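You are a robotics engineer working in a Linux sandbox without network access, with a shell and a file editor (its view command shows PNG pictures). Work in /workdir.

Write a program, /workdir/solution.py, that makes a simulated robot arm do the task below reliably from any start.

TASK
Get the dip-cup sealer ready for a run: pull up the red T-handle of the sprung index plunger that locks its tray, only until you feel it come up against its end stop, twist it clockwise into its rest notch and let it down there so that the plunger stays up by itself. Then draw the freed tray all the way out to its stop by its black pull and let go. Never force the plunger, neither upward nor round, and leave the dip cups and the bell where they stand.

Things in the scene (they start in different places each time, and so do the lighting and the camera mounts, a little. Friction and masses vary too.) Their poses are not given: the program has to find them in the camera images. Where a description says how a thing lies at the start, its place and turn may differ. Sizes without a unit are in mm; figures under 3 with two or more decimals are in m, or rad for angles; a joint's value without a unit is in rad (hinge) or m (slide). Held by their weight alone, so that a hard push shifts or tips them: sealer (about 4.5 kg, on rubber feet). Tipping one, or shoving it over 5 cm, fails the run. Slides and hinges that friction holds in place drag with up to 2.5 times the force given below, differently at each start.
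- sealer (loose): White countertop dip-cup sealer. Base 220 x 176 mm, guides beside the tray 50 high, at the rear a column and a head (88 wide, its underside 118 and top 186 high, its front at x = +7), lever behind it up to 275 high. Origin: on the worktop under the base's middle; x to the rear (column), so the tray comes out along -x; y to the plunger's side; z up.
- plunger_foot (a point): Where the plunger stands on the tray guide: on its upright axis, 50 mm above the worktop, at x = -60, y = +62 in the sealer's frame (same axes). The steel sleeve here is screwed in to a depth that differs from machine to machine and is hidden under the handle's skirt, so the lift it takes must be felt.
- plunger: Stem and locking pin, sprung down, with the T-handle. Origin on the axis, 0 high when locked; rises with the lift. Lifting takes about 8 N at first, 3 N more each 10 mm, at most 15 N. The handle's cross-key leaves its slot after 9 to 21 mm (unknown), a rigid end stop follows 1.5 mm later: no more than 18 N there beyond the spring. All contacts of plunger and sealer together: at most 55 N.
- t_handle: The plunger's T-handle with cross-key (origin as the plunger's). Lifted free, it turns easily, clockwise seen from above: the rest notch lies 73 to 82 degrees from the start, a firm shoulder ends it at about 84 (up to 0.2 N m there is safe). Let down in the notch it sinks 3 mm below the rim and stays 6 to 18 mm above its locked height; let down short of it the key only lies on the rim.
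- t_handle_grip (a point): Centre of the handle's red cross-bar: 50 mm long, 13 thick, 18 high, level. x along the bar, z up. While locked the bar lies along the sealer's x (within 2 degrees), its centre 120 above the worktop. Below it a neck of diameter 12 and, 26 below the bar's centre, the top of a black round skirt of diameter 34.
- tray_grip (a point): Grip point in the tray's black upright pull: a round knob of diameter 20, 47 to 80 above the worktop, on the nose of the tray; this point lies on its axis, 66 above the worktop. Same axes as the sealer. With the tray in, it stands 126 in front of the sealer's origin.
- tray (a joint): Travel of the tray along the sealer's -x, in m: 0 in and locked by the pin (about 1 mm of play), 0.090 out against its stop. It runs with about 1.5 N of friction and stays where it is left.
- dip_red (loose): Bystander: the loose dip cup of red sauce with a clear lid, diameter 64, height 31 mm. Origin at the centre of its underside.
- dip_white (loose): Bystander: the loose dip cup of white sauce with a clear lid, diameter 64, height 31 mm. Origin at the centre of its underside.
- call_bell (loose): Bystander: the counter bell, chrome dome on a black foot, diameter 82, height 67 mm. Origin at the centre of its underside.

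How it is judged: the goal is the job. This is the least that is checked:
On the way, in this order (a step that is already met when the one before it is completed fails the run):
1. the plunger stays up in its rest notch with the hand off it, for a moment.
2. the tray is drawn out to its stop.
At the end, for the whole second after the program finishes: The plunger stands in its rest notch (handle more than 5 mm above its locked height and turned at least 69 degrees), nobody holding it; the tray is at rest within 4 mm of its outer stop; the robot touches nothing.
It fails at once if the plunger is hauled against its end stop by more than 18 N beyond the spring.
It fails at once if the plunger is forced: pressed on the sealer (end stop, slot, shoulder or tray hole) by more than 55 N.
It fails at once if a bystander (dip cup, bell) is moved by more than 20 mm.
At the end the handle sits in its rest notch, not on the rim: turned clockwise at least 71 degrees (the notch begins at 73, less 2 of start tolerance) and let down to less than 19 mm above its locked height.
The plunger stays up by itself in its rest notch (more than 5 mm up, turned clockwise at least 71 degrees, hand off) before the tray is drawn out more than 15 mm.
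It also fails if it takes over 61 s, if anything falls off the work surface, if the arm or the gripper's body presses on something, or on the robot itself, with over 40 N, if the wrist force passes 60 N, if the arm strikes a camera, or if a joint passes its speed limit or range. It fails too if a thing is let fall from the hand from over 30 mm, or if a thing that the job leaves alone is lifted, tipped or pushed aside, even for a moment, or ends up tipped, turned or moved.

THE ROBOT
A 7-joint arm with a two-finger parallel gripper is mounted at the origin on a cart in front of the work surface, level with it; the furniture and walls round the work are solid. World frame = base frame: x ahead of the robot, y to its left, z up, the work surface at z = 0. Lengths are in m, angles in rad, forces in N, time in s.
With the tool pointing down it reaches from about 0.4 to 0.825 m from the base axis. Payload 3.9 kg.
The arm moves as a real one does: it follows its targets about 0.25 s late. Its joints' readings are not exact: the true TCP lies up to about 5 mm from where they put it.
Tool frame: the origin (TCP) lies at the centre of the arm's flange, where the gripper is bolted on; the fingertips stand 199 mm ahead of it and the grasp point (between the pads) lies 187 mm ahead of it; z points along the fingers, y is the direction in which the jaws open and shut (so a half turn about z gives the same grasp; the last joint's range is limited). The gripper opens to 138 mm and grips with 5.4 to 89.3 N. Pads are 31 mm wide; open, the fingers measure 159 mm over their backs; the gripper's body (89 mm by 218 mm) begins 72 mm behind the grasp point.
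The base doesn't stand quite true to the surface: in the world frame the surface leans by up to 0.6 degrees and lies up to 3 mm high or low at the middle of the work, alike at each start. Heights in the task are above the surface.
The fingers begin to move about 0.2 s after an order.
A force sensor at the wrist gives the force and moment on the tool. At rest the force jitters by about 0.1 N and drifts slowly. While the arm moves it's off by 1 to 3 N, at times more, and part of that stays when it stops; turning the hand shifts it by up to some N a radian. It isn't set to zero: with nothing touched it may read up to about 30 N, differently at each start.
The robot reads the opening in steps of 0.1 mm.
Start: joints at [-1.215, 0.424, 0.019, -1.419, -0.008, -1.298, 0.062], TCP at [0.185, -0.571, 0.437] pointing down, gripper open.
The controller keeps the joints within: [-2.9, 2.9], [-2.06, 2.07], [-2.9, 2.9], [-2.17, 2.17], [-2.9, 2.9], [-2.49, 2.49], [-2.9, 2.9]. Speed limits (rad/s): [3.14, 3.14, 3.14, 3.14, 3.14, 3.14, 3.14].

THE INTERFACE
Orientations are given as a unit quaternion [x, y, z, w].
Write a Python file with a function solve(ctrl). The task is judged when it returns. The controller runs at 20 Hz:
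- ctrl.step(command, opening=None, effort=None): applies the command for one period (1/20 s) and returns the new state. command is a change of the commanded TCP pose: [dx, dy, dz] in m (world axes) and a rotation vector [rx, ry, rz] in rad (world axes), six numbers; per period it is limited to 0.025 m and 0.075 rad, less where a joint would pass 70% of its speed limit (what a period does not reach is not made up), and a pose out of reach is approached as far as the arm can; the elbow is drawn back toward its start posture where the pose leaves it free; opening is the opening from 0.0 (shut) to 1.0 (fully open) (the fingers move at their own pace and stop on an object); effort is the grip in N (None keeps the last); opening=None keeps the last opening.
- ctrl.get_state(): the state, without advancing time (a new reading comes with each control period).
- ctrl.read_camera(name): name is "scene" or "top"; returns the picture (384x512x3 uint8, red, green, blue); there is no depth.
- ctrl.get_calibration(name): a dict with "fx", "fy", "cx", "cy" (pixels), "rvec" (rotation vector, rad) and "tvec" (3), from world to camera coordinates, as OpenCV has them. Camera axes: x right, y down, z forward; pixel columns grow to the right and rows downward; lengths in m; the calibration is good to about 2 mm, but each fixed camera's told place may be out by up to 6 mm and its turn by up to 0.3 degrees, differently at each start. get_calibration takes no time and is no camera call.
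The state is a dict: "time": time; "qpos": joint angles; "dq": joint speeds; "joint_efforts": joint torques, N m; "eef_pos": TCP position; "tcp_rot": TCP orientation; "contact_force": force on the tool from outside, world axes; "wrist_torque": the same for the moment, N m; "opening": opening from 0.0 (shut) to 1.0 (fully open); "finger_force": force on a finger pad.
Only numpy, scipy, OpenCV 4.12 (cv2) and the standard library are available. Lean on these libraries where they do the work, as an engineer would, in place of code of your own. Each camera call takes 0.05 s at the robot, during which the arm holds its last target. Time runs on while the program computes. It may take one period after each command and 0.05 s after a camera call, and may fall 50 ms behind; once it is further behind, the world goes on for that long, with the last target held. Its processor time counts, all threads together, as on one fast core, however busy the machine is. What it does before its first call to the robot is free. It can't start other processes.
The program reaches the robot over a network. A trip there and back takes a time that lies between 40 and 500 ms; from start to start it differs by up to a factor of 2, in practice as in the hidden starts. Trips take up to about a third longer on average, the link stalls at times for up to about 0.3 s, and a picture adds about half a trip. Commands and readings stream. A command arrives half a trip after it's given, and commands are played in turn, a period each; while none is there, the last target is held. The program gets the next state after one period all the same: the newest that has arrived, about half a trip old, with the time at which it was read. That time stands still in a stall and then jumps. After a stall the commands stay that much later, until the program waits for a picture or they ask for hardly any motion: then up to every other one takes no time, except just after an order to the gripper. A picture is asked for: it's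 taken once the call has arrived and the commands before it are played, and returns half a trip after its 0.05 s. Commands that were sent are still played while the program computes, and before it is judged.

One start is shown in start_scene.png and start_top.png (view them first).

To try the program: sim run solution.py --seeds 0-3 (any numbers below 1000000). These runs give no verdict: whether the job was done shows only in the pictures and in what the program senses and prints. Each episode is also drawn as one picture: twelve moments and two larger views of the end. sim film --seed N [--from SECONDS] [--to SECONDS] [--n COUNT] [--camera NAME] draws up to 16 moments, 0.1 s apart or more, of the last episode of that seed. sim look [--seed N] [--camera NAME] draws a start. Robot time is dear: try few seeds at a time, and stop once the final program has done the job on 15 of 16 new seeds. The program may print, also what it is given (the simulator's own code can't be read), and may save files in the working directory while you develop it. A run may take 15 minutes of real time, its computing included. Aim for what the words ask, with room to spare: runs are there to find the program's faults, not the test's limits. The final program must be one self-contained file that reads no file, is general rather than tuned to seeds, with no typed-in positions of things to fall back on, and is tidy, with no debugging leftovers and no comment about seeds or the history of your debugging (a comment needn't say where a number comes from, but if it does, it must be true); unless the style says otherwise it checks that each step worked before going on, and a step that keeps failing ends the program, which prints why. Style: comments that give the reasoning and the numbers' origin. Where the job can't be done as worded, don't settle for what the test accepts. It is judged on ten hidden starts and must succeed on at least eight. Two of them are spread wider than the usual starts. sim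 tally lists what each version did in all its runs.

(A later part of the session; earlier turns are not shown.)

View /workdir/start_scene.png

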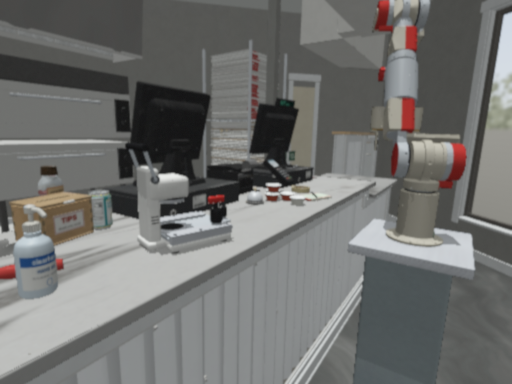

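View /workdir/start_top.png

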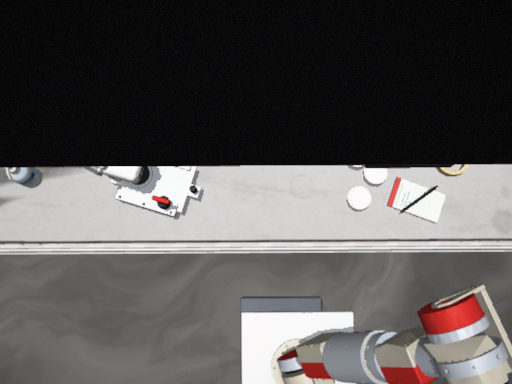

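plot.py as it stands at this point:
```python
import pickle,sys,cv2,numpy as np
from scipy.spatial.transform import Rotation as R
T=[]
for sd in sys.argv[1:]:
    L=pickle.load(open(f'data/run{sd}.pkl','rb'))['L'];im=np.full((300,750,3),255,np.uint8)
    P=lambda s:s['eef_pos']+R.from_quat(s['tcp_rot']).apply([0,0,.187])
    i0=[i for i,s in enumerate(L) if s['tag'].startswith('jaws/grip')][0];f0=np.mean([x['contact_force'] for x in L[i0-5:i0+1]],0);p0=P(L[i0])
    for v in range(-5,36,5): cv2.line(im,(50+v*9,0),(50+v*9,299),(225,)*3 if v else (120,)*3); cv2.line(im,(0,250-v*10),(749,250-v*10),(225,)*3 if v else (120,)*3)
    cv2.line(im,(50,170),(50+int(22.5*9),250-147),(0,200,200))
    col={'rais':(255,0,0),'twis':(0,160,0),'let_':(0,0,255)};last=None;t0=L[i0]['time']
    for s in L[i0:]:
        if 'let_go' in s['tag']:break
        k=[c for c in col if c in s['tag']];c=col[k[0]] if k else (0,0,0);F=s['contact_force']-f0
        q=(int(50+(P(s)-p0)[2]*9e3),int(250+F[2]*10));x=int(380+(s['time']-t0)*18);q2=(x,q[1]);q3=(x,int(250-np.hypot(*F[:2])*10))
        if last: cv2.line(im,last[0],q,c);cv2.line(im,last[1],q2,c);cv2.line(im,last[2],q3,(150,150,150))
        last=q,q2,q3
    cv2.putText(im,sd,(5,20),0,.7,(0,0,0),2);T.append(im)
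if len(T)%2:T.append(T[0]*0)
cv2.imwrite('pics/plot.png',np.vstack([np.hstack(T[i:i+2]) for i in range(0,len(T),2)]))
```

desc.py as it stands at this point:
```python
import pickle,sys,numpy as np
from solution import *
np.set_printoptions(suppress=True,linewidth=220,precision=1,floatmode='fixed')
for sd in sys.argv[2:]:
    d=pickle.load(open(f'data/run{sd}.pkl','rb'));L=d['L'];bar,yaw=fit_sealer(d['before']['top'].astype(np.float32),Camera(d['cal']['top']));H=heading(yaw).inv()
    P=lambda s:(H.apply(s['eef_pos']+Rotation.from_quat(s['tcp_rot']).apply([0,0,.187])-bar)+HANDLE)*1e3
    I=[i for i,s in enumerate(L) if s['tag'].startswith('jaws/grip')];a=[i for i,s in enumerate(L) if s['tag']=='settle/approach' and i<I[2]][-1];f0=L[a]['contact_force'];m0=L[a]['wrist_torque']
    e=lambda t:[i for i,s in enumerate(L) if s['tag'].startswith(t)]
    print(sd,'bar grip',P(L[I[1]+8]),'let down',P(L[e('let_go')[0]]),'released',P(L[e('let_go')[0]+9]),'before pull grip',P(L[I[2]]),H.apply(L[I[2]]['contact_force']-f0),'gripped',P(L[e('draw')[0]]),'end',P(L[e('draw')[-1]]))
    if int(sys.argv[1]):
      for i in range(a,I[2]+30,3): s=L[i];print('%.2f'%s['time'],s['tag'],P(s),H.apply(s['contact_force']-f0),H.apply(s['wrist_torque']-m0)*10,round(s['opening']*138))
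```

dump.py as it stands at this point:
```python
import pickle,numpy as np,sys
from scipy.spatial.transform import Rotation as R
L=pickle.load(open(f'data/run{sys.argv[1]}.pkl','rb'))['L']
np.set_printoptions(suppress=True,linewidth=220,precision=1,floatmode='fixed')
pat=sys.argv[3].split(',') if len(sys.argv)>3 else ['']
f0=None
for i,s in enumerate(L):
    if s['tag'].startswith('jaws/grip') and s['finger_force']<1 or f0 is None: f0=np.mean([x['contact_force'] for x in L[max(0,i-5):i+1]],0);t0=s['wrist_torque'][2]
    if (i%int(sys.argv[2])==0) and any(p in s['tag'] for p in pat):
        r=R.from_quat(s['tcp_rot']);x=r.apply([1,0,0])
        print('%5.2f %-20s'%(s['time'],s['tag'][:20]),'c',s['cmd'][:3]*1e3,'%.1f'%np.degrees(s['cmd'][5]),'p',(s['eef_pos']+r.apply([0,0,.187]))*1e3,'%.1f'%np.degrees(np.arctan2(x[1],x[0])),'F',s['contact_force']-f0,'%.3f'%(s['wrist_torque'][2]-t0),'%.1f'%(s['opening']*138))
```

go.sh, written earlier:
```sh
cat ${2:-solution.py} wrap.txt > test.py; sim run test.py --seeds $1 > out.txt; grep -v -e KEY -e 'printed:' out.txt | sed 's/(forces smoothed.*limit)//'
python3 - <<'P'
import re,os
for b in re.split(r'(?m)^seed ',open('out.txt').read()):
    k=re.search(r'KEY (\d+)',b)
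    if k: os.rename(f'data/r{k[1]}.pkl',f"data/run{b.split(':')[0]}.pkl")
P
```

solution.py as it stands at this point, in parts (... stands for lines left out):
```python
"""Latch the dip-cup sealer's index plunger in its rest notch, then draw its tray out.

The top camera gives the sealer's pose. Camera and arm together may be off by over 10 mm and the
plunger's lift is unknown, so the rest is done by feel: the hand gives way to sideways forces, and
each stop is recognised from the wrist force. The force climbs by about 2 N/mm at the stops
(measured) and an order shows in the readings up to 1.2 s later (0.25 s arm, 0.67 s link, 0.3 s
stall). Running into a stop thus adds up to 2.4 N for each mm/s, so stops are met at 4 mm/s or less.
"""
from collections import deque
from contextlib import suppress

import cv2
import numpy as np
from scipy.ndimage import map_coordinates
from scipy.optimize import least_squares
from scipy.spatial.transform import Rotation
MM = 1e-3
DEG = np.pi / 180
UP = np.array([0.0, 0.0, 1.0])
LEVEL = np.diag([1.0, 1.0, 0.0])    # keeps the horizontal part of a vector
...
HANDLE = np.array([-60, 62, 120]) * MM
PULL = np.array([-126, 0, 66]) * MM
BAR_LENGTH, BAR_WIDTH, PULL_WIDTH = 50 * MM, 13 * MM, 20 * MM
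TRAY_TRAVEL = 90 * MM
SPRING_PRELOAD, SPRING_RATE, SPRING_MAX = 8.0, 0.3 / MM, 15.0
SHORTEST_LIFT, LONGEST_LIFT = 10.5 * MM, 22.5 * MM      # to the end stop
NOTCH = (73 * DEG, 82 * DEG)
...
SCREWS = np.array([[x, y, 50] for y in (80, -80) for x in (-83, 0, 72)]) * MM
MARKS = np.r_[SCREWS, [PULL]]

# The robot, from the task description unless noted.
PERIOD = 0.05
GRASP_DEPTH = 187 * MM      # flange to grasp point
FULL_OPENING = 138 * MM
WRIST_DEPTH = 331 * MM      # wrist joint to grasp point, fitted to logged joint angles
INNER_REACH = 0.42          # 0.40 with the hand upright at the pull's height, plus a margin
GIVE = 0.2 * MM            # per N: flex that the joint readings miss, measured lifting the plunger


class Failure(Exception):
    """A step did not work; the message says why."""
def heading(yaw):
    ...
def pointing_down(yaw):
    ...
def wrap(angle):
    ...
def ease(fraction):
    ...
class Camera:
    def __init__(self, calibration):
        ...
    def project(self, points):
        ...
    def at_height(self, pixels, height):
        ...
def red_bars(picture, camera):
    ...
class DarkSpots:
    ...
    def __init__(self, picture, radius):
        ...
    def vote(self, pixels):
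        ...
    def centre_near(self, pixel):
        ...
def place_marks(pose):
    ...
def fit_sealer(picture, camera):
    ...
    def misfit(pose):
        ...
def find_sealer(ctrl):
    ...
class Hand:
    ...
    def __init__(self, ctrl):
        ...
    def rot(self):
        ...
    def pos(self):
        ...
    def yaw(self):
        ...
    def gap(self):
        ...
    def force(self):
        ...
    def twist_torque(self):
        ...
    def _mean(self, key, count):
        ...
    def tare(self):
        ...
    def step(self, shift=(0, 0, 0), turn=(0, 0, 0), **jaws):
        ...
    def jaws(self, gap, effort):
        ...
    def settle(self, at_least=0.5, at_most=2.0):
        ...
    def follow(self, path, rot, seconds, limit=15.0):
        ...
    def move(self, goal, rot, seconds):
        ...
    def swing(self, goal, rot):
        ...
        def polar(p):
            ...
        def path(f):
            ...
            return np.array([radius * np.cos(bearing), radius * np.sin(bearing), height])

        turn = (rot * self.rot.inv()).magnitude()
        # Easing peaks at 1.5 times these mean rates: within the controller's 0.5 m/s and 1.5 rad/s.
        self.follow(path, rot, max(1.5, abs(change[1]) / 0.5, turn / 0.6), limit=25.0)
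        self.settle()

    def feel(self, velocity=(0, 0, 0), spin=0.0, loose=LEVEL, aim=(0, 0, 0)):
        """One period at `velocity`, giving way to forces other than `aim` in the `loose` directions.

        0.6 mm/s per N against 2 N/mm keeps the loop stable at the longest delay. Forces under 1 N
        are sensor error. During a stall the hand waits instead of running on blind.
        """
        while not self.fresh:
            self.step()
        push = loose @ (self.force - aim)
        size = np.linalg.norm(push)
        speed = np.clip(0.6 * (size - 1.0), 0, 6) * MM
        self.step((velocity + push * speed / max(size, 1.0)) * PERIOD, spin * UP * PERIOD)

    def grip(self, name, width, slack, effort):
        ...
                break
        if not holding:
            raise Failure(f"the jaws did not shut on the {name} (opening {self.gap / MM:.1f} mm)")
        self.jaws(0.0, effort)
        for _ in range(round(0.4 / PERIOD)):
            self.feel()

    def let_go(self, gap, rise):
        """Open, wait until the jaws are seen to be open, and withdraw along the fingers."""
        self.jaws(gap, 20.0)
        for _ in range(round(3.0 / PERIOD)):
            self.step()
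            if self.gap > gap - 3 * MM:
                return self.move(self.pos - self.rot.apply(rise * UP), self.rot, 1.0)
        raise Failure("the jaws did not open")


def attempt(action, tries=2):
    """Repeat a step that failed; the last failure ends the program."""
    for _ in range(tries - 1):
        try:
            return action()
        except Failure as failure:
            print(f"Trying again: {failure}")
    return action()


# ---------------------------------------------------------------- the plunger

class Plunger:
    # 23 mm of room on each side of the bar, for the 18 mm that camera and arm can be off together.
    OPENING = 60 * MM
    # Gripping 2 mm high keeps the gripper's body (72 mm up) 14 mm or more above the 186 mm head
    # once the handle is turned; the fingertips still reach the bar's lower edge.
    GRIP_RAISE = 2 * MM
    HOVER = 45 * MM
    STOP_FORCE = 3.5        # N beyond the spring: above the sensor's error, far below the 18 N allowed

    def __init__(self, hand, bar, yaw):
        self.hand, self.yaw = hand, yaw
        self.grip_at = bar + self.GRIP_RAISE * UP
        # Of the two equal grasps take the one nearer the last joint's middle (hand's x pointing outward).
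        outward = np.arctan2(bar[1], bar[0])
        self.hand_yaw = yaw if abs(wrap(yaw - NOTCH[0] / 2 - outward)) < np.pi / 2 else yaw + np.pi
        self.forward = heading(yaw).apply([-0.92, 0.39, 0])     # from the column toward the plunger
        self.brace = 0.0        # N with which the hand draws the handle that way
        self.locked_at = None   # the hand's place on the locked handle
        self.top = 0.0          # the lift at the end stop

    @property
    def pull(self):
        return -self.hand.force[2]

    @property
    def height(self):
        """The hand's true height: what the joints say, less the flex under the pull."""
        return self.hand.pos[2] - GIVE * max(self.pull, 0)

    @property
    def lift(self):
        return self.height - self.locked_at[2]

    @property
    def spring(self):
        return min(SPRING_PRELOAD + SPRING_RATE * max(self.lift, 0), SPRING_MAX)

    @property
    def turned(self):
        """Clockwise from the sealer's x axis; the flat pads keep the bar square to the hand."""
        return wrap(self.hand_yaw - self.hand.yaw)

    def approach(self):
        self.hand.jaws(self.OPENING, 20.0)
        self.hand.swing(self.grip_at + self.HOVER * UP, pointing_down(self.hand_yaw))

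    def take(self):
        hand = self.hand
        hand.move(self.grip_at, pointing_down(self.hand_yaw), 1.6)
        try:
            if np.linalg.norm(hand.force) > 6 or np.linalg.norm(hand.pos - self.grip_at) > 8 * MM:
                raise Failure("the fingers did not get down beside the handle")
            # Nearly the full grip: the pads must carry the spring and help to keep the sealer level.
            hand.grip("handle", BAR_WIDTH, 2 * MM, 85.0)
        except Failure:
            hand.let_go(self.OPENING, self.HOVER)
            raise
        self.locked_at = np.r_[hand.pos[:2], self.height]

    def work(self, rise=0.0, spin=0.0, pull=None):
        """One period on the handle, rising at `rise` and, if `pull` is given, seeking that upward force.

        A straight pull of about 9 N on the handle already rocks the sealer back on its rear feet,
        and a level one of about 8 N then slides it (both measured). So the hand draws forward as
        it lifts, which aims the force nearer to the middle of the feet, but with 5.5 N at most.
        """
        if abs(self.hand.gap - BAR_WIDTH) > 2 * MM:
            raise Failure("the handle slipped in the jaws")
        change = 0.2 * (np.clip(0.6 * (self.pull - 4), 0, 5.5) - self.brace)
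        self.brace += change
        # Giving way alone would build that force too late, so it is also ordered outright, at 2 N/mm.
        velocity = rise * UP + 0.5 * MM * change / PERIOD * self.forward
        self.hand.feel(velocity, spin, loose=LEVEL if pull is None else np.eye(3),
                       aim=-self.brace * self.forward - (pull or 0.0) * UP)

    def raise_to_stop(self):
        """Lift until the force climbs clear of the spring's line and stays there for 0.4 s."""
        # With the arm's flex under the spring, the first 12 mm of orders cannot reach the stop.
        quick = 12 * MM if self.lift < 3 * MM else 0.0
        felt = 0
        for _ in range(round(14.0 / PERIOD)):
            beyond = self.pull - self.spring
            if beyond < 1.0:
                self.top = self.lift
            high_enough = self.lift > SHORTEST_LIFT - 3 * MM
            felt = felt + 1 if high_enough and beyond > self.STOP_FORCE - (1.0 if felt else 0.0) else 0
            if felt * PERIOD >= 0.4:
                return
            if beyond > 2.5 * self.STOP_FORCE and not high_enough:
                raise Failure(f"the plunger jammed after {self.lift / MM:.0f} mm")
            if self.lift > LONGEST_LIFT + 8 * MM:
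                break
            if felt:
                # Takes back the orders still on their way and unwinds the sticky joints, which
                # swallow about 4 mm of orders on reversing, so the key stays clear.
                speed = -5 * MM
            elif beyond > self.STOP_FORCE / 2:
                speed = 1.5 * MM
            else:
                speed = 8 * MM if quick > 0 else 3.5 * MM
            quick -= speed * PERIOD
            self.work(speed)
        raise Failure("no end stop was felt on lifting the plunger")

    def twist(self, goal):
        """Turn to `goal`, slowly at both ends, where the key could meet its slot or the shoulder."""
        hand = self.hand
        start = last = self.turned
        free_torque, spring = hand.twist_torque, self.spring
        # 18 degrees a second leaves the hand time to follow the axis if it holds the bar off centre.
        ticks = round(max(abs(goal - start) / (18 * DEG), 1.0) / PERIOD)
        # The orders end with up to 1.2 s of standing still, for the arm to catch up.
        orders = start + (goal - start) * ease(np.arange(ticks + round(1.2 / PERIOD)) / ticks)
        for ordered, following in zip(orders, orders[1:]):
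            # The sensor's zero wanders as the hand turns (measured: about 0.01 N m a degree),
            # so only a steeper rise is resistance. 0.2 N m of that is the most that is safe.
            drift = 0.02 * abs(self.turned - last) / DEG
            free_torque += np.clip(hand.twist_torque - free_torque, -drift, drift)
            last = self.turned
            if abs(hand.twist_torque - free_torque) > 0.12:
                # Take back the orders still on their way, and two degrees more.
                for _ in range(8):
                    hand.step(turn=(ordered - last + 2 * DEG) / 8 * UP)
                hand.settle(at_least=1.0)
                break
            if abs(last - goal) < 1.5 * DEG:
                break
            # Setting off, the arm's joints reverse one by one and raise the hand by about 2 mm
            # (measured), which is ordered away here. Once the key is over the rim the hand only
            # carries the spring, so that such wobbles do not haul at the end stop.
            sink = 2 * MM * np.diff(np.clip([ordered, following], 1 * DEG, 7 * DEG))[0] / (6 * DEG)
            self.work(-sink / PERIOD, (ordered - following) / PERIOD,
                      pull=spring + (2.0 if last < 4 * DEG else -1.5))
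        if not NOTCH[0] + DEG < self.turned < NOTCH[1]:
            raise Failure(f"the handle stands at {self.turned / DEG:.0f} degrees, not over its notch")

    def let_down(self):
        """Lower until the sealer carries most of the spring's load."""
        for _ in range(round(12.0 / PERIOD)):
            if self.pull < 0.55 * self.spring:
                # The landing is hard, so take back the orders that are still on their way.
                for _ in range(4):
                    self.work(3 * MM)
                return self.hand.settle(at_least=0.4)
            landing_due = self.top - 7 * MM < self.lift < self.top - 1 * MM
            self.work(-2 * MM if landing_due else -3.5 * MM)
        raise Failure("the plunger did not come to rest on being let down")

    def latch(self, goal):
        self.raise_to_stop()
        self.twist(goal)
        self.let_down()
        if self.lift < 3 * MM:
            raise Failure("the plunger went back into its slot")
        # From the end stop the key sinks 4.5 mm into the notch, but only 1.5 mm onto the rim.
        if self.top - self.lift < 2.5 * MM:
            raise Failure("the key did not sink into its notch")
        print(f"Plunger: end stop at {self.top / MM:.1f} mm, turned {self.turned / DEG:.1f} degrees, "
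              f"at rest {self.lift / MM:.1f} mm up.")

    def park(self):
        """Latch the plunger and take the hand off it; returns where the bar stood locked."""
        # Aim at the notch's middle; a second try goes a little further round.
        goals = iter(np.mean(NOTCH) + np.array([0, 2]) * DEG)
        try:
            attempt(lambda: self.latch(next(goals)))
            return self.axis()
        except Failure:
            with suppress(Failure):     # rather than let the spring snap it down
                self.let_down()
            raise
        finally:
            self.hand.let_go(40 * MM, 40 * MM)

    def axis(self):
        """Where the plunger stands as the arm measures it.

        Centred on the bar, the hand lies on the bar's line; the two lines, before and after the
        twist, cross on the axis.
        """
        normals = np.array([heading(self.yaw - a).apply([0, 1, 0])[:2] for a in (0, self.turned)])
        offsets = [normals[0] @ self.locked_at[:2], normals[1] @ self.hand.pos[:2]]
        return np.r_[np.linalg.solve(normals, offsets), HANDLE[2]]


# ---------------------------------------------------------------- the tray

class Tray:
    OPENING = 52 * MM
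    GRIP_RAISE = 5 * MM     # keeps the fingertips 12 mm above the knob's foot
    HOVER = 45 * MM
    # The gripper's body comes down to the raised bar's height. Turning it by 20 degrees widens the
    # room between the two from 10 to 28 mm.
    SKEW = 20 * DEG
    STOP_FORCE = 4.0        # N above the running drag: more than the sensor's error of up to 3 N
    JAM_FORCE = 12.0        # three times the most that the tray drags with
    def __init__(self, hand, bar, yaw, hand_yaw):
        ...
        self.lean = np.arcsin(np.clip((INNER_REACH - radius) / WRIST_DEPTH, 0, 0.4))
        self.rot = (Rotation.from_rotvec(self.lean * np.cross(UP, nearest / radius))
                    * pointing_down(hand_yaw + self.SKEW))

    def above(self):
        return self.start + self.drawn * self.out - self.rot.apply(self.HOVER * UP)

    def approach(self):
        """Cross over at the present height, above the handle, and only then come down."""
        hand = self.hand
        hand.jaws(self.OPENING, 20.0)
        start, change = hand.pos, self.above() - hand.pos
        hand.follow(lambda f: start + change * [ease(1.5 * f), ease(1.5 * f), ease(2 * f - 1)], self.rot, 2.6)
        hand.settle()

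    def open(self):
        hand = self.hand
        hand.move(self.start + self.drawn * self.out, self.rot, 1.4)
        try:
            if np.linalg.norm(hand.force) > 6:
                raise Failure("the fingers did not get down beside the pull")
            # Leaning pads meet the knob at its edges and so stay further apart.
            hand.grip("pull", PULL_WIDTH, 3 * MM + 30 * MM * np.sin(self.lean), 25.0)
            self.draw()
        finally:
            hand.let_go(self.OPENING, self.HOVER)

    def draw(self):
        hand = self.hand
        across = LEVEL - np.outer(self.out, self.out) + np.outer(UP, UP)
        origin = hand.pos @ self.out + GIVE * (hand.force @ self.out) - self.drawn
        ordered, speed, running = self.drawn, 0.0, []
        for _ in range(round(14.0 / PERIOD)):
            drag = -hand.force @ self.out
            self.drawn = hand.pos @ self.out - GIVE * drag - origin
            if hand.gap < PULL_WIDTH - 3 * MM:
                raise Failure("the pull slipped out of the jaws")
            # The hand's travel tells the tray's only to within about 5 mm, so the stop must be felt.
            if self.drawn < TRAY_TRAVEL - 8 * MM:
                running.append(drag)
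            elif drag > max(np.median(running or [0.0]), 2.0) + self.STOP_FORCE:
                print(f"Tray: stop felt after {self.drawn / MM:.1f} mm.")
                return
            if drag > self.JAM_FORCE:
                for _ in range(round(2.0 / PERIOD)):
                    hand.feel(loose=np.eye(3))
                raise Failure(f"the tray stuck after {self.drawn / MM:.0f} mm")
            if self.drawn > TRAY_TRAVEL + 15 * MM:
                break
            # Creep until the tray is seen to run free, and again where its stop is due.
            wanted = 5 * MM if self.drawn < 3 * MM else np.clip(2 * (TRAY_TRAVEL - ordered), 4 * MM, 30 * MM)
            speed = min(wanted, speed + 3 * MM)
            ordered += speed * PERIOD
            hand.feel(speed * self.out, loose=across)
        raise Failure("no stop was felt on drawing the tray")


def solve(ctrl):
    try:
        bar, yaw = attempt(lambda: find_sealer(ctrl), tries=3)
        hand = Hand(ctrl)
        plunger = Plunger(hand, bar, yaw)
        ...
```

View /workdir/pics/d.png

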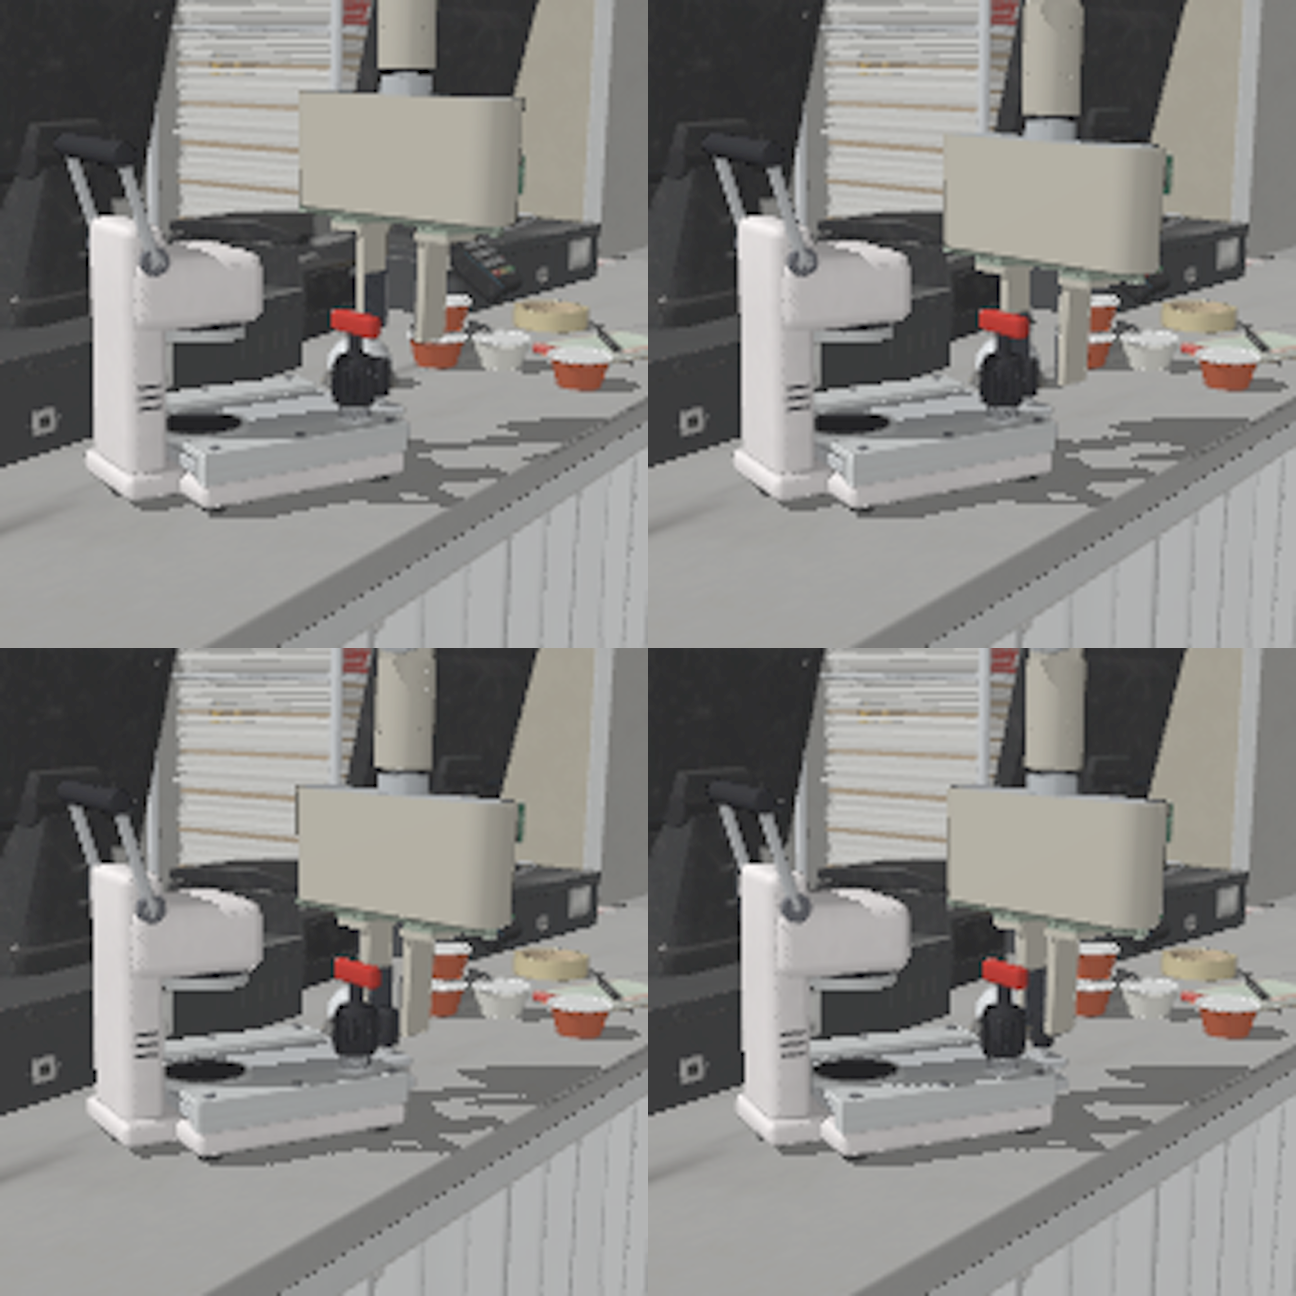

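```bash
cd /workdir; python3 - <<'E'
import pickle,sys,numpy as np
from solution import *
np.set_printoptions(suppress=True,linewidth=220,precision=2,floatmode='fixed')
d=pickle.load(open(f'data/run11.pkl','rb'));L=d['L'];bar,yaw=fit_sealer(d['before']['top'].astype(np.float32),Camera(d['cal']['top']));H=heading(yaw).inv()
P=lambda s:(H.apply(s['eef_pos']+Rotation.from_quat(s['tcp_rot']).apply([0,0,.187])-bar)+HANDLE)*1e3
a=[i for i,s in enumerate(L) if s['time']>31.4][0];f0=L[a]['contact_force'];m0=L[a]['wrist_torque']
for i in list(range(a,a+66,2))+list(range(a+66,len(L),6)): s=L[i];print('%.2f'%s['time'],s['tag'][:8],P(s).round(1),H.apply(s['contact_force']-f0),H.apply(s['wrist_torque']-m0),round(s['opening']*138),round(s['finger_force'],1),s['joint_efforts'].round(1))
E
sim film --seed 11 --from 31 --to 34.5 --n 4 --camera top
```

View /workdir/pics/part_14_11.png

```text
31.42 settle/a [-129.60   -2.70  114.90] [0.00 0.00 0.00] [0.00 0.00 0.00] 52 0.0 [  2.00 -13.70  -4.10  14.90   0.30   0.20  -0.10]
31.49 follow/m [-129.90   -2.60  114.70] [-0.08 -0.03 -0.10] [-0.00 -0.00  0.01] 52 0.0 [  2.10 -13.70  -4.10  17.10   0.10   0.10  -0.20]
31.61 follow/m [-129.50   -2.90  115.10] [-0.03 -0.33  0.38] [ 0.01 -0.00 -0.01] 52 0.0 [  2.00 -13.80  -4.00  16.40   0.20   0.10  -0.20]
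31.71 follow/m [-128.40   -3.90  115.50] [ 0.09 -0.31  0.22] [ 0.01 -0.02  0.00] 52 0.0 [  2.10 -13.70  -4.20  16.50   0.20  -0.10  -0.10]
31.81 follow/m [-127.90   -4.30  115.70] [-0.01 -0.49  0.20] [-0.00  0.00 -0.00] 52 0.0 [  1.90 -13.60  -4.10  16.50   0.20  -0.40  -0.10]
31.91 follow/m [-128.00   -4.20  115.40] [-0.23 -0.48  0.14] [ 0.01 -0.00  0.01] 52 0.0 [  2.00 -13.60  -4.10  16.30   0.20   0.10  -0.10]
32.02 follow/m [-128.10   -4.00  114.20] [-0.02  0.06  0.34] [0.03 0.02 0.01] 52 0.0 [  2.00 -13.70  -4.10  15.10   0.20   0.70  -0.10]
32.11 follow/m [-127.20   -4.70  112.70] [-0.22 -0.16  0.63] [ 0.00 -0.00 -0.01] 52 0.0 [  2.10 -13.70  -4.20  12.30   0.30   0.60  -0.20]
32.21 follow/m [-125.90   -5.80  110.50] [-0.37  0.03  0.24] [0.00 0.01 0.01] 52 0.0 [  2.00 -13.90  -4.20   7.50   0.20   0.60  -0.10]
32.31 follow/m [-124.30   -7.20  107.80] [-0.63 -0.16  0.55] [0.00 0.00 0.00] 52 0.0 [  2.00 -13.80  -4.30   3.50   0.30   0.60  -0.10]
32.41 follow/m [-123.70   -7.70  103.20] [-0.57 -0.17  0.70] [ 0.01 -0.01 -0.00] 52 0.0 [  2.10 -14.50  -4.50   3.40   0.20   0.60  -0.20]
32.51 follow/m [-125.60   -6.10   98.00] [-0.05  0.46 -0.76] [ 0.02  0.02 -0.01] 52 0.0 [  2.00 -14.50  -4.30   4.10   0.20   0.70  -0.20]
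32.60 follow/m [-126.40   -5.40   93.50] [-0.24  0.02 -0.32] [ 0.01  0.01 -0.00] 52 0.0 [  2.00 -14.50  -4.40   4.00   0.20   0.70  -0.20]
32.72 follow/m [-126.50   -5.30   88.20] [-0.27  0.82  2.57] [-0.03  0.02 -0.00] 52 2.0 [  2.00 -14.60  -4.40   3.60   0.30   0.70  -0.10]
32.81 follow/m [-125.60   -6.40   84.50] [-0.19 -0.40  1.90] [-0.23 -0.04 -0.00] 52 0.9 [  2.20 -15.20  -4.40   2.80   0.40   0.50  -0.10]
32.91 settle/m [-125.50   -6.90   80.90] [ 1.02 -1.88  1.33] [-0.43 -0.18  0.01] 52 1.0 [  2.20 -14.20  -4.10   2.20   0.50   0.10  -0.00]
33.01 settle/m [-126.00   -7.10   77.80] [ 1.34 -2.16  2.40] [-0.45 -0.27 -0.00] 52 1.1 [  2.30 -14.00  -4.30   1.90   0.50  -0.00  -0.10]
33.11 settle/m [-126.70   -7.40   75.40] [ 0.63 -1.78  2.68] [-0.49 -0.34  0.01] 52 1.2 [  2.20 -14.10  -4.40   1.60   0.50  -0.10  -0.10]
33.21 settle/m [-127.10   -7.50   73.90] [ 1.69 -1.76  2.81] [-0.53 -0.38  0.01] 52 1.3 [  2.30 -14.00  -4.50   1.30   0.40  -0.10  -0.10]
33.30 settle/m [-127.40   -7.60   73.30] [ 1.40 -2.50  2.69] [-0.59 -0.41  0.01] 52 1.5 [  2.30 -13.80  -4.40   1.10   0.50  -0.20  -0.20]
33.41 settle/m [-127.50   -7.60   72.90] [ 1.68 -2.92  3.02] [-0.63 -0.46  0.01] 52 1.6 [  2.80 -13.50  -4.10   0.90   0.60  -0.30  -0.20]
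33.51 settle/m [-127.50   -7.60   72.90] [ 1.31 -3.70  3.82] [-0.83 -0.35 -0.00] 52 1.9 [  2.80 -13.30  -3.70   1.00   0.70  -0.40  -0.20]
33.61 grip/ope [-127.60   -7.60   72.80] [ 1.16 -3.73  4.23] [-0.83 -0.38  0.00] 52 1.9 [  2.60 -13.00  -3.80   1.20   0.70  -0.50  -0.10]
33.72 grip/ope [-127.50   -7.50   72.80] [ 0.91 -4.87  5.25] [-1.13 -0.31 -0.03] 52 2.5 [  3.40 -12.50  -3.00   1.50   1.20  -0.80  -0.20]
33.81 grip/ope [-127.50   -7.40   72.80] [ 1.08 -5.16  5.38] [-1.21 -0.36 -0.02] 52 2.7 [  3.50 -12.40  -3.10   1.90   1.30  -0.70  -0.20]
33.91 grip/ope [-127.30   -7.80   72.80] [ 1.55 -7.35  4.10] [-1.76 -0.47 -0.05] 51 4.3 [  3.40 -12.30  -3.00   2.30   1.40  -1.10  -0.20]
34.00 grip/ope [-127.80   -9.50   72.80] [ 2.76 -8.43  4.18] [-1.73 -0.62 -0.04] 33 4.1 [  4.00 -12.70  -3.00   2.80   1.60  -1.70  -0.20]
34.12 grip/ope [-129.90   -9.50   72.80] [ 0.17 -4.62  7.08] [-0.87 -0.17 -0.02] 20 8.0 [  3.70 -11.80  -3.10   3.30   1.00  -1.80  -0.20]
34.22 grip/ope [-129.90   -9.40   72.80] [ 0.70 -5.09  6.48] [-1.09 -0.29 -0.04] 20 8.0 [  3.50 -11.00  -3.10   3.60   1.20  -1.90  -0.20]
34.31 grip/ope [-129.90   -9.40   72.80] [ 0.98 -5.00  7.59] [-1.09 -0.33 -0.04] 20 8.0 [  3.50 -12.00  -3.10   4.30   1.20  -1.90  -0.30]
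34.42 grip/ope [-129.90   -9.50   72.70] [ 1.23 -4.87  8.77] [-1.09 -0.38 -0.05] 19 25.0 [  3.40 -11.30  -3.10   5.20   1.20  -2.10  -0.20]
34.51 grip/ope [-130.00   -9.50   72.70] [ 1.54 -5.16  9.32] [-1.13 -0.48 -0.06] 19 25.0 [  3.20 -11.10  -3.20   5.60   1.20  -2.10  -0.20]
34.62 grip/ope [-130.00   -9.40   72.70] [ 1.83 -5.30  9.68] [-1.18 -0.53 -0.05] 19 25.0 [  3.20 -11.00  -3.30   6.20   1.10  -2.10  -0.30]
34.71 draw/ope [-130.00   -9.40   72.60] [ 2.10 -5.24 10.08] [-1.19 -0.56 -0.06] 19 25.0 [  3.10 -10.70  -3.20   6.60   1.20  -2.10  -0.10]
35.02 draw/ope [-130.50   -9.50   72.60] [ 2.21 -5.45 11.40] [-1.20 -0.55 -0.06] 19 25.0 [  3.20 -10.30  -3.10   7.70   1.30  -2.40  -0.30]
35.31 draw/ope [-130.90   -9.50   72.60] [ 2.24 -5.34 10.92] [-1.15 -0.55 -0.06] 19 25.0 [  3.10 -11.20  -3.30   8.10   1.10  -2.60  -0.10]
35.61 draw/ope [-131.30   -9.50   72.70] [ 2.67 -5.41  9.74] [-1.22 -0.56 -0.07] 19 25.0 [  3.10 -15.60  -3.30   8.10   1.20  -3.00  -0.20]
35.90 draw/ope [-132.90   -9.50   72.70] [ 2.52 -5.55  9.26] [-1.25 -0.56 -0.07] 19 25.0 [  3.20 -21.40  -3.30   7.70   1.10  -3.10  -0.30]
36.20 draw/ope [-134.00   -9.50   72.70] [ 2.13 -5.72  8.32] [-1.28 -0.57 -0.08] 19 25.0 [  3.10 -26.80  -3.30   7.20   1.00  -3.10  -0.20]
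36.51 draw/ope [-135.10   -9.60   72.80] [ 2.13 -5.56  7.52] [-1.32 -0.58 -0.10] 19 25.0 [  1.80 -31.70  -3.30   5.70   1.10  -3.10  -0.30]
36.81 draw/ope [-136.10   -9.10   73.30] [ 1.68 -6.58 -2.25] [-1.40 -0.64 -0.20] 19 25.0 [ -1.40 -36.80  -4.20   0.30   0.80  -2.50  -0.40]
37.11 draw/ope [-144.50   -7.00   73.40] [ 2.25 -5.76 -2.62] [-1.44 -0.57 -0.27] 19 25.0 [ -1.10 -36.40  -3.80   0.80   0.60  -1.00  -0.50]
37.42 draw/ope [-153.60   -6.80   73.30] [ 2.59 -4.47 -1.08] [-1.22 -0.59 -0.28] 19 25.0 [ -1.40 -35.30  -4.10   0.70   0.50  -0.90  -0.40]
37.71 draw/ope [-162.10   -6.90   73.30] [ 2.73 -3.06 -1.09] [-0.94 -0.62 -0.33] 19 25.0 [ -1.90 -34.80  -4.80   0.80   0.20  -0.60  -0.60]
38.02 draw/ope [-172.50   -7.20   75.00] [ 1.97 -0.21 -3.29] [-0.36 -0.52 -0.40] 19 25.0 [ -2.30 -35.70  -5.30   2.60  -0.80  -0.00  -0.60]
38.31 draw/ope [-178.90   -7.30   75.90] [ 3.32 -0.81 -3.29] [-0.22 -0.58 -0.46] 19 25.0 [ -2.80 -35.30  -5.70   2.30  -0.80  -0.10  -0.60]
38.61 draw/ope [-190.50   -8.20   74.90] [ 2.45  1.24 -3.39] [ 0.24 -0.55 -0.38] 19 25.0 [ -3.20 -35.40  -6.20   3.60  -0.50   0.50  -0.70]
38.90 draw/ope [-199.30   -9.00   74.20] [ 2.84  1.93 -3.04] [ 0.29 -0.55 -0.30] 19 25.0 [ -3.40 -34.90  -6.40   3.50  -0.50   0.60  -0.50]
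39.19 draw/ope [-206.50   -8.70   73.50] [ 2.67  2.28 -0.55] [ 0.36 -0.55 -0.32] 19 25.0 [ -3.50 -33.30  -6.30   3.20  -0.40   0.60  -0.50]
39.43 draw/ope [-210.10   -8.70   73.20] [2.32 2.45 3.38] [ 0.39 -0.54 -0.30] 19 25.0 [ -3.40 -31.00  -6.00   2.10  -0.30   0.50  -0.50]
39.81 draw/ope [-213.00   -8.70   72.80] [2.42 1.73 8.67] [ 0.27 -0.56 -0.29] 19 25.0 [ -3.20 -28.00  -5.50   0.70  -0.20   0.60  -0.50]
40.11 draw/ope [-214.30   -8.60   72.90] [2.33 0.35 7.64] [ 0.03 -0.54 -0.30] 19 25.0 [ -2.90 -28.30  -5.30   0.50  -0.00   0.30  -0.50]
40.40 draw/ope [-215.00   -8.40   73.10] [ 3.71 -2.41  4.22] [-0.57 -0.81 -0.32] 19 25.0 [ -2.00 -29.30  -5.50  -0.40   0.10  -0.90  -0.50]
40.70 draw/ope [-215.00   -8.20   73.40] [ 6.14 -4.96 -0.17] [-1.05 -1.28 -0.34] 19 25.0 [ -2.30 -31.00  -6.00  -1.10   0.00  -1.20  -0.50]
41.01 jaws/let [-215.00   -8.20   73.50] [ 7.83 -5.57 -2.07] [-1.15 -1.64 -0.36] 19 25.0 [ -3.30 -31.60  -6.70  -1.70  -0.20  -1.60  -0.60]
41.30 let_go/o [-215.20   -8.30   73.40] [ 8.97 -5.15 -1.34] [-0.98 -1.93 -0.23] 19 20.0 [ -4.10 -31.00  -7.70  -2.10  -0.20  -1.80  -0.40]
41.60 follow/m [-223.60   -5.00   71.60] [-0.26 -0.69 -0.36] [-0.01 -0.02  0.00] 51 0.0 [ -1.80 -31.90  -4.60   4.50  -0.00   0.20   0.10]
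41.91 follow/m [-224.10   -3.90   71.80] [-0.33 -0.15  0.02] [-0.01 -0.01  0.01] 52 0.0 [  2.00 -32.40  -3.30   8.30   0.30   0.40   0.10]
42.21 follow/m [-222.00   -3.20   77.00] [-0.08 -0.50 -0.27] [0.03 0.01 0.00] 52 0.0 [  2.00 -32.50  -4.00  15.20  -0.60  -0.60   0.10]
42.51 follow/m [-219.50   -4.50   94.60] [-0.26 -0.73 -0.24] [ 0.01  0.01 -0.01] 52 0.0 [  2.00 -31.10  -4.80  15.50  -1.50  -0.60   0.20]
42.82 settle/m [-219.70   -5.60  111.70] [-0.62  0.01  0.52] [ 0.01  0.01 -0.01] 52 0.0 [  1.90 -29.70  -4.50  15.80  -1.40  -0.60   0.10]
43.11 settle/m [-220.00   -5.70  116.90] [-0.31  0.00 -0.17] [0.01 0.00 0.01] 52 0.0 [  2.00 -30.00  -4.50  16.00  -1.50  -0.60   0.20]
picture: /workdir/pics/part_14_11.png
```

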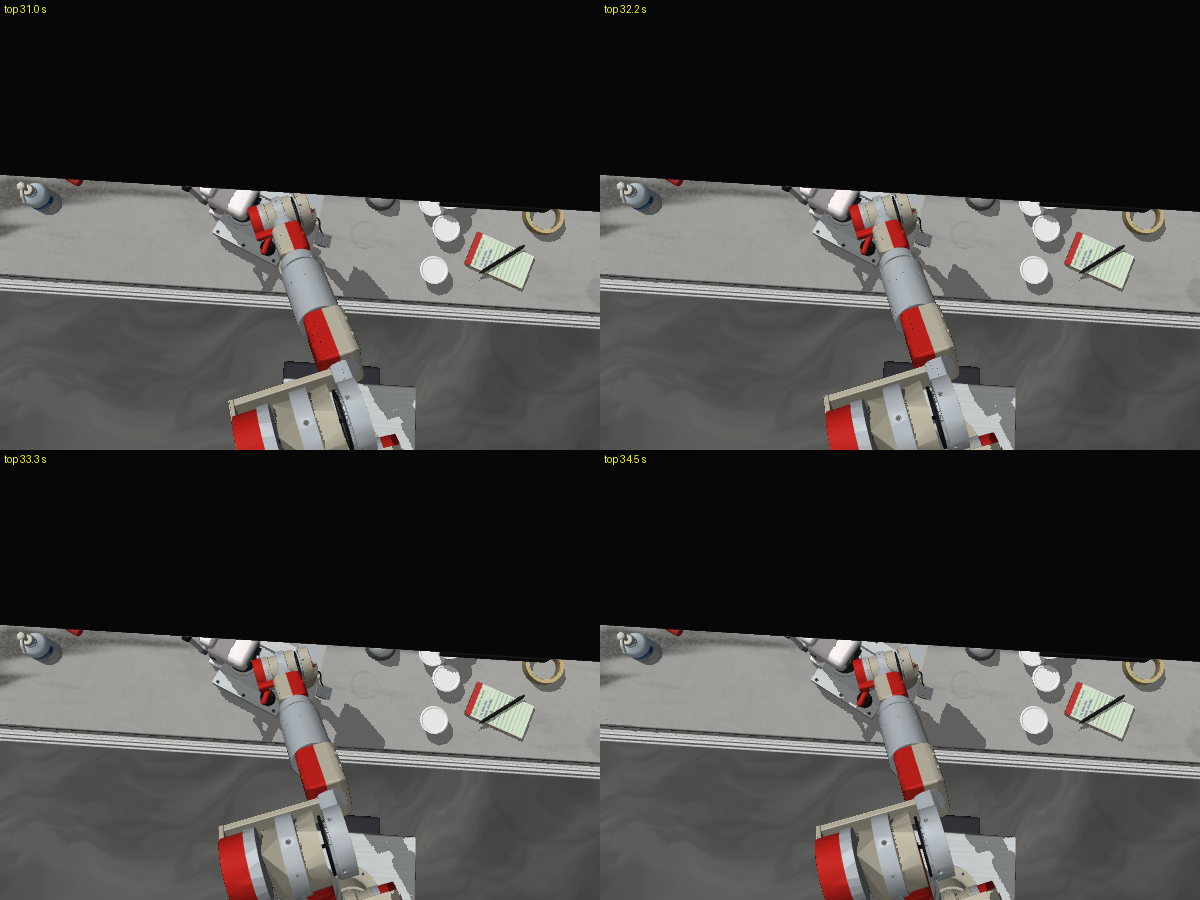

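```bash
cd /workdir; cp solution.py v4.py; python3 - <<'E'
s=open('solution.py').read()
def rep(a,b):
    global s
    assert s.count(a)==1,a
    s=s.replace(a,b)
def between(a,b,new):
    global s
    i=s.index(a);j=s.index(b,i);s=s[:i]+new+s[j:]
rep("the rest is done by feel: the hand gives way to sideways forces, and\n","the rest is done by feel: the fingers find the handle's middle, and\n")
between("    def feel(self","    def let_go(",'''    def give(self, push):
        """The velocity with which to give way to an unwanted force.

        0.6 mm/s per N against 2 N/mm keeps the loop stable at the longest delay. Forces under 1 N
        are sensor error.
        """
        size = np.linalg.norm(push)
        return np.clip(0.6 * (size - 1.0), 0, 6) * MM * push / max(size, 1.0)

    def drive(self, velocity, spin=0.0):
        """One period of motion in contact; during a stall the hand waits instead of running on blind."""
        while not self.fresh:
            self.step()
        self.step(velocity * PERIOD, spin * UP * PERIOD)

    def probe(self, name, width, room, speed):
        """Creep the jaws in from `room` on each side of a thing; returns its middle along their line.

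        The gap at the first touch tells how far off centre the hand is, the wrist force to which side.
        """
        self.tare()
        across = self.rot.apply([0, 1, 0])
        gap = width + 2 * room
        for _ in range(round((2 * room / speed + 1.5) / PERIOD)):
            before, free_gap = self.pos, self.gap
            gap = max(gap - speed * PERIOD * self.fresh, width - 3 * MM)
            self.jaws(gap, GENTLE_GRIP)
            if self.state["finger_force"] > 0.3:
                break
        else:
            raise Failure(f"the fingers did not find the {name}")
        off_centre = max((free_gap + self.gap) / 2 - width, 0) / 2
        # Reopen at once; the orders still on their way press just enough to show the side.
        self.jaws(width + 2 * room, GENTLE_GRIP)
        side = 0.0
        for _ in range(5):
            self.step()
            side += self.force @ across
        return before + np.sign(side) * off_centre * across

    def grip(self, name, width, slack, effort):
        """Shut softly, centre on the thing by giving way to it, and only then grip firmly."""
        self.jaws(0.0, GENTLE_GRIP)
        calm = 0
        for _ in range(round(2.0 / PERIOD)):
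            self.drive(self.give(LEVEL @ self.force))
            holding = self.state["finger_force"] > 3 and -2 * MM < self.gap - width < slack
            calm = calm + 1 if holding and np.linalg.norm(LEVEL @ self.force) < 5 else 0
            if calm >= 3 or self.gap < width / 2:
                break
        if not holding:
            raise Failure(f"the jaws did not shut on the {name} (opening {self.gap / MM:.1f} mm)")
        self.jaws(0.0, effort)
        for _ in range(round(0.3 / PERIOD)):
            self.step()

''')
rep("WRIST_DEPTH = ","GENTLE_GRIP = 5.4           # N, the least there is\nWRIST_DEPTH = ")
rep("self.rot, 1.0)\n        raise","self.rot, 0.8)\n        raise")
between("    # 23 mm of room","    # Gripping 2 mm",'''    # On each side of the bar, for the error of camera and arm. More would bring a finger to the head.
    ROOM = 17 * MM
    OPENING = BAR_LENGTH + 2 * ROOM
''')
between("    def approach(self):\n        self.hand.jaws(self.OPENING, 20.0)\n        self.hand.swing","    def raise_to_stop",'''    def approach(self):
        self.hand.jaws(self.OPENING, 20.0)
        self.hand.swing(self.grip_at + self.HOVER * UP, self.end_on)

    def take(self):
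        """Find the bar's middle by touch, first between its ends, then between its sides, and grip it.

        The sealer swivels on its rear feet under a few N sideways. Twisting a bar held 9 mm off
        its middle swung it by about 5 degrees (measured), half the notch's width.
        """
        hand = self.hand
        hand.move(self.grip_at + self.PROBE_RAISE * UP, self.end_on, 1.4)
        try:
            if np.linalg.norm(hand.force) > 6 or np.linalg.norm(hand.pos - self.grip_at) > 10 * MM:
                raise Failure("the fingers did not get down beside the handle")
            height = self.grip_at[2] * UP
            middle = LEVEL @ hand.probe("handle", BAR_LENGTH, self.ROOM, 24 * MM) + height
            # The bar's 50 mm diagonal fits between the open jaws, so the hand can turn round it.
            hand.settle(at_least=0.2)
            hand.move(middle, self.side_on, 1.7)
            across = self.side_on.apply([0, 1, 0])
            middle += across * ((hand.probe("handle", BAR_WIDTH, self.ROOM - 2 * MM, 18 * MM) - middle) @ across)
            hand.settle(at_least=0.2)
            hand.move(middle, self.side_on, 0.5)
            print("middle", heading(-self.yaw).apply(middle - self.grip_at) / MM, "at", heading(-self.yaw).apply(hand.pos - middle) / MM)
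            hand.tare()
            # Nearly the full grip: the pads must carry the spring and help to keep the sealer level.
            hand.grip("handle", BAR_WIDTH, 2 * MM, 85.0)
        except Failure:
            hand.let_go(self.OPENING, self.HOVER)
            raise
        self.locked_height = self.height

    def work(self, rise=0.0, spin=0.0):
        """One period on the handle, rising at `rise` and turning at `spin`.

        A straight pull of about 9 N on the handle already rocks the sealer back on its rear feet,
        and a level one of about 8 N then slides it (both measured). So the hand draws forward by
        up to 5 mm as it lifts, which aims the force nearer to the middle of the feet. Otherwise it
        holds its place, to keep the sealer from swivelling, and gives way only to more than 8 N.
        """
        if abs(self.hand.gap - BAR_WIDTH) > 2 * MM:
            raise Failure("the handle slipped in the jaws")
        change = 0.2 * (np.clip(0.6 * (self.pull - 4), 0, 5) * MM - self.brace)
        self.brace += change
        push = LEVEL @ self.hand.force
        excess = push * (1 - 7 / max(np.linalg.norm(push), 7))
        self.hand.drive(rise * UP + change / PERIOD * self.forward + self.hand.give(excess), spin)

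''')
rep("    HOVER = 45 * MM\n    STOP_FORCE = 3.5","    PROBE_RAISE = 3 * MM    # more again while it hangs over the head with the handle still down\n    HOVER = 45 * MM\n    STOP_FORCE = 3.5")
rep("        self.forward = heading","        self.side_on, self.end_on = pointing_down(self.hand_yaw), pointing_down(self.hand_yaw - np.pi / 2)\n        self.forward = heading")
rep("self.brace = 0.0        # N with which the hand draws the handle that way","self.brace = 0.0        # how far the hand is drawn that way")
rep("self.locked_at = None   # the hand's place on the locked handle","self.locked_height = None")
rep("self.locked_at[2]","self.locked_height")
rep('''            self.work(-sink / PERIOD, (ordered - following) / PERIOD,
                      pull=spring + (2.0 if last < 4 * DEG else -1.5))''','''            wanted = spring + (2.0 if last < 4 * DEG else -1.5)
            self.work(hand.give((wanted - self.pull) * UP)[2] - sink / PERIOD, (ordered - following) / PERIOD)''')
rep("# 18 degrees a second leaves the hand time to follow the axis if it holds the bar off centre.","# 20 degrees a second on average leaves time to correct the pull on the way.")
rep("(18 * DEG)","(20 * DEG)")
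between("    def axis(self)","\n# ------","")
rep("return self.axis()","return LEVEL @ self.hand.pos + HANDLE[2] * UP")
rep("returns where the bar stood locked.","returns the bar's locked place as the arm felt it.")
rep("OPENING = 52 * MM","OPENING = 60 * MM")
rep("self.rot, 2.6)","self.rot, 2.2)")
rep("self.rot, 1.4)\n        try:\n            if np.linalg.norm(hand.force) > 6:","self.rot, 1.2)\n        try:\n            if np.linalg.norm(hand.force) > 6:")
rep("            # Leaning pads","            hand.tare()\n            # Leaning pads")
rep("hand.feel(loose=np.eye(3))","hand.drive(hand.give(hand.force))")
rep("hand.feel(speed * self.out, loose=across)","hand.drive(speed * self.out + hand.give(across @ hand.force))")
rep("self.drawn < TRAY_TRAVEL - 8 * MM","self.drawn < TRAY_TRAVEL - 10 * MM")
open('solution.py','w').write(s)
E
sed -i "s/'step','feel',/'step','drive','feel',/" wrap.txt
bash go.sh 0,1,11; python3 check.py 0 1 11; python3 plot.py 0 1 11; python3 desc.py 0 0 1 11; python3 dump.py 11 3 take | tail -n +14
```

View /workdir/pics/plot.png

```text
seed 0: stopped at 61.00 s: out of time (61.0 s)
  peaks : {'wrist_N': 23.92, 'joint_speed': 0.42}
    middle [0.88800326 5.47622046 0.        ] at [ 1.29492216 -0.54710656  0.23222979]
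    Trying again: the key did not sink into its notch
    Plunger: end stop at 24.9 mm, turned 79.5 degrees, at rest 18.4 mm up.
    Tray: stop felt after 88.4 mm.
    The plunger rests in its notch and the tray is out.
    END 60.9
seed 1: ran (51.83 s)
  peaks : {'wrist_N': 24.77, 'joint_speed': 0.42}
    middle [-2.152233   -4.69686156  0.        ] at [0.10959828 0.15833316 0.00926764]
    Plunger: end stop at 13.7 mm, turned 77.6 degrees, at rest 9.8 mm up.
    Tray: stop felt after 88.9 mm.
    The plunger rests in its notch and the tray is out.
    END 44.6
seed 11: ran (50.73 s)
  peaks : {'wrist_N': 24.75, 'joint_speed': 0.42}
    middle [ 8.2579844  -5.41305598  0.        ] at [0.30171824 0.05125208 0.02057569]
    Plunger: end stop at 11.5 mm, turned 77.7 degrees, at rest 7.6 mm up.
    Tray: stop felt after 88.6 mm.
    The plunger rests in its notch and the tray is out.
    END 43.8
seed 0 drawn, picture: /workdir/pics/film_34_0.png
seed 1 drawn, picture: /workdir/pics/film_34_1.png
seed 11 drawn, picture: /workdir/pics/film_34_11.png
3 run
0 turned 79.0 tray 94.6 sealer moved 6.4 mm 0.9 deg (3 screws) pull max 21.5 min -1.9 r 0.560 yaw 60
1 turned 77.9 tray 89.5 sealer moved 0.8 mm -0.3 deg (3 screws) pull max 20.4 min -0.3 r 0.524 yaw 79
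11 turned 77.9 tray 89.8 sealer moved 0.6 mm -0.2 deg (4 screws) pull max 20.1 min -1.3 r 0.494 yaw 61
0 bar grip [-60.6  66.8 122.1] let down [-65.9  69.6 137.6] released [-55.6  82.1 136.9] before pull grip [-129.4    3.9   72.3] [-0.0 -0.2  0.0] gripped [-130.1    4.2   72.0] end [-220.6    2.3   72.1]
1 bar grip [-62.0  57.5 122.0] let down [-61.6  56.7 132.4] released [-58.0  52.9 134.1] before pull grip [-126.9   -6.3   71.9] [-0.6 -0.3  0.3] gripped [-127.6   -5.6   71.3] end [-218.2   -5.4   71.1]
11 bar grip [-51.5  56.7 122.0] let down [-51.8  56.0 129.8] released [-46.8  55.0 131.6] before pull grip [-117.2   -6.6   71.7] [-0.2  0.1 -0.4] gripped [-117.9   -6.2   71.0] end [-207.8   -6.0   72.8]
15.11 settle/take          c [ 259.1  803.3 -127.9] 132.6 p [440.6 234.5 122.2] 60.9 F [0.6 1.3 1.6] 0.168 42.6
15.36 settle/take          c [ 259.1  803.3 -127.9] 132.6 p [443.1 234.0 122.4] 60.7 F [0.4 1.8 1.7] 0.184 43.0
15.51 settle/take          c [ 259.1  803.3 -127.9] 132.6 p [443.8 233.1 122.4] 60.6 F [0.3 1.5 1.4] 0.175 43.0
15.67 settle/take          c [ 259.1  803.3 -127.9] 132.6 p [444.1 232.7 122.4] 60.6 F [0.7 1.8 1.6] 0.172 43.0
17.02 grip/take            c [ 262.1  801.7 -128.2] 132.7 p [447.6 231.2 122.0] 60.7 F [ 0.1 -0.1 -0.1] -0.002 43.0
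17.16 grip/take            c [ 262.1  801.7 -128.2] 132.7 p [447.6 231.2 122.0] 60.7 F [ 0.0 -0.2  0.0] 0.008 43.0
17.30 grip/take            c [ 262.1  801.7 -128.2] 132.7 p [447.6 231.2 122.0] 60.7 F [-0.1 -0.1 -0.0] -0.006 41.9
17.46 grip/take            c [ 262.1  801.7 -128.2] 132.7 p [447.5 231.1 122.0] 60.7 F [ 0.2 -0.2 -0.3] 0.007 13.0
17.77 grip/take            c [ 262.1  801.7 -128.2] 132.7 p [447.5 231.1 122.0] 60.7 F [ 0.4 -0.1 -0.3] -0.003 13.0
17.92 grip/take            c [ 262.1  801.7 -128.2] 132.7 p [447.4 231.2 122.0] 60.7 F [0.3 0.1 0.1] 0.005 12.7
```

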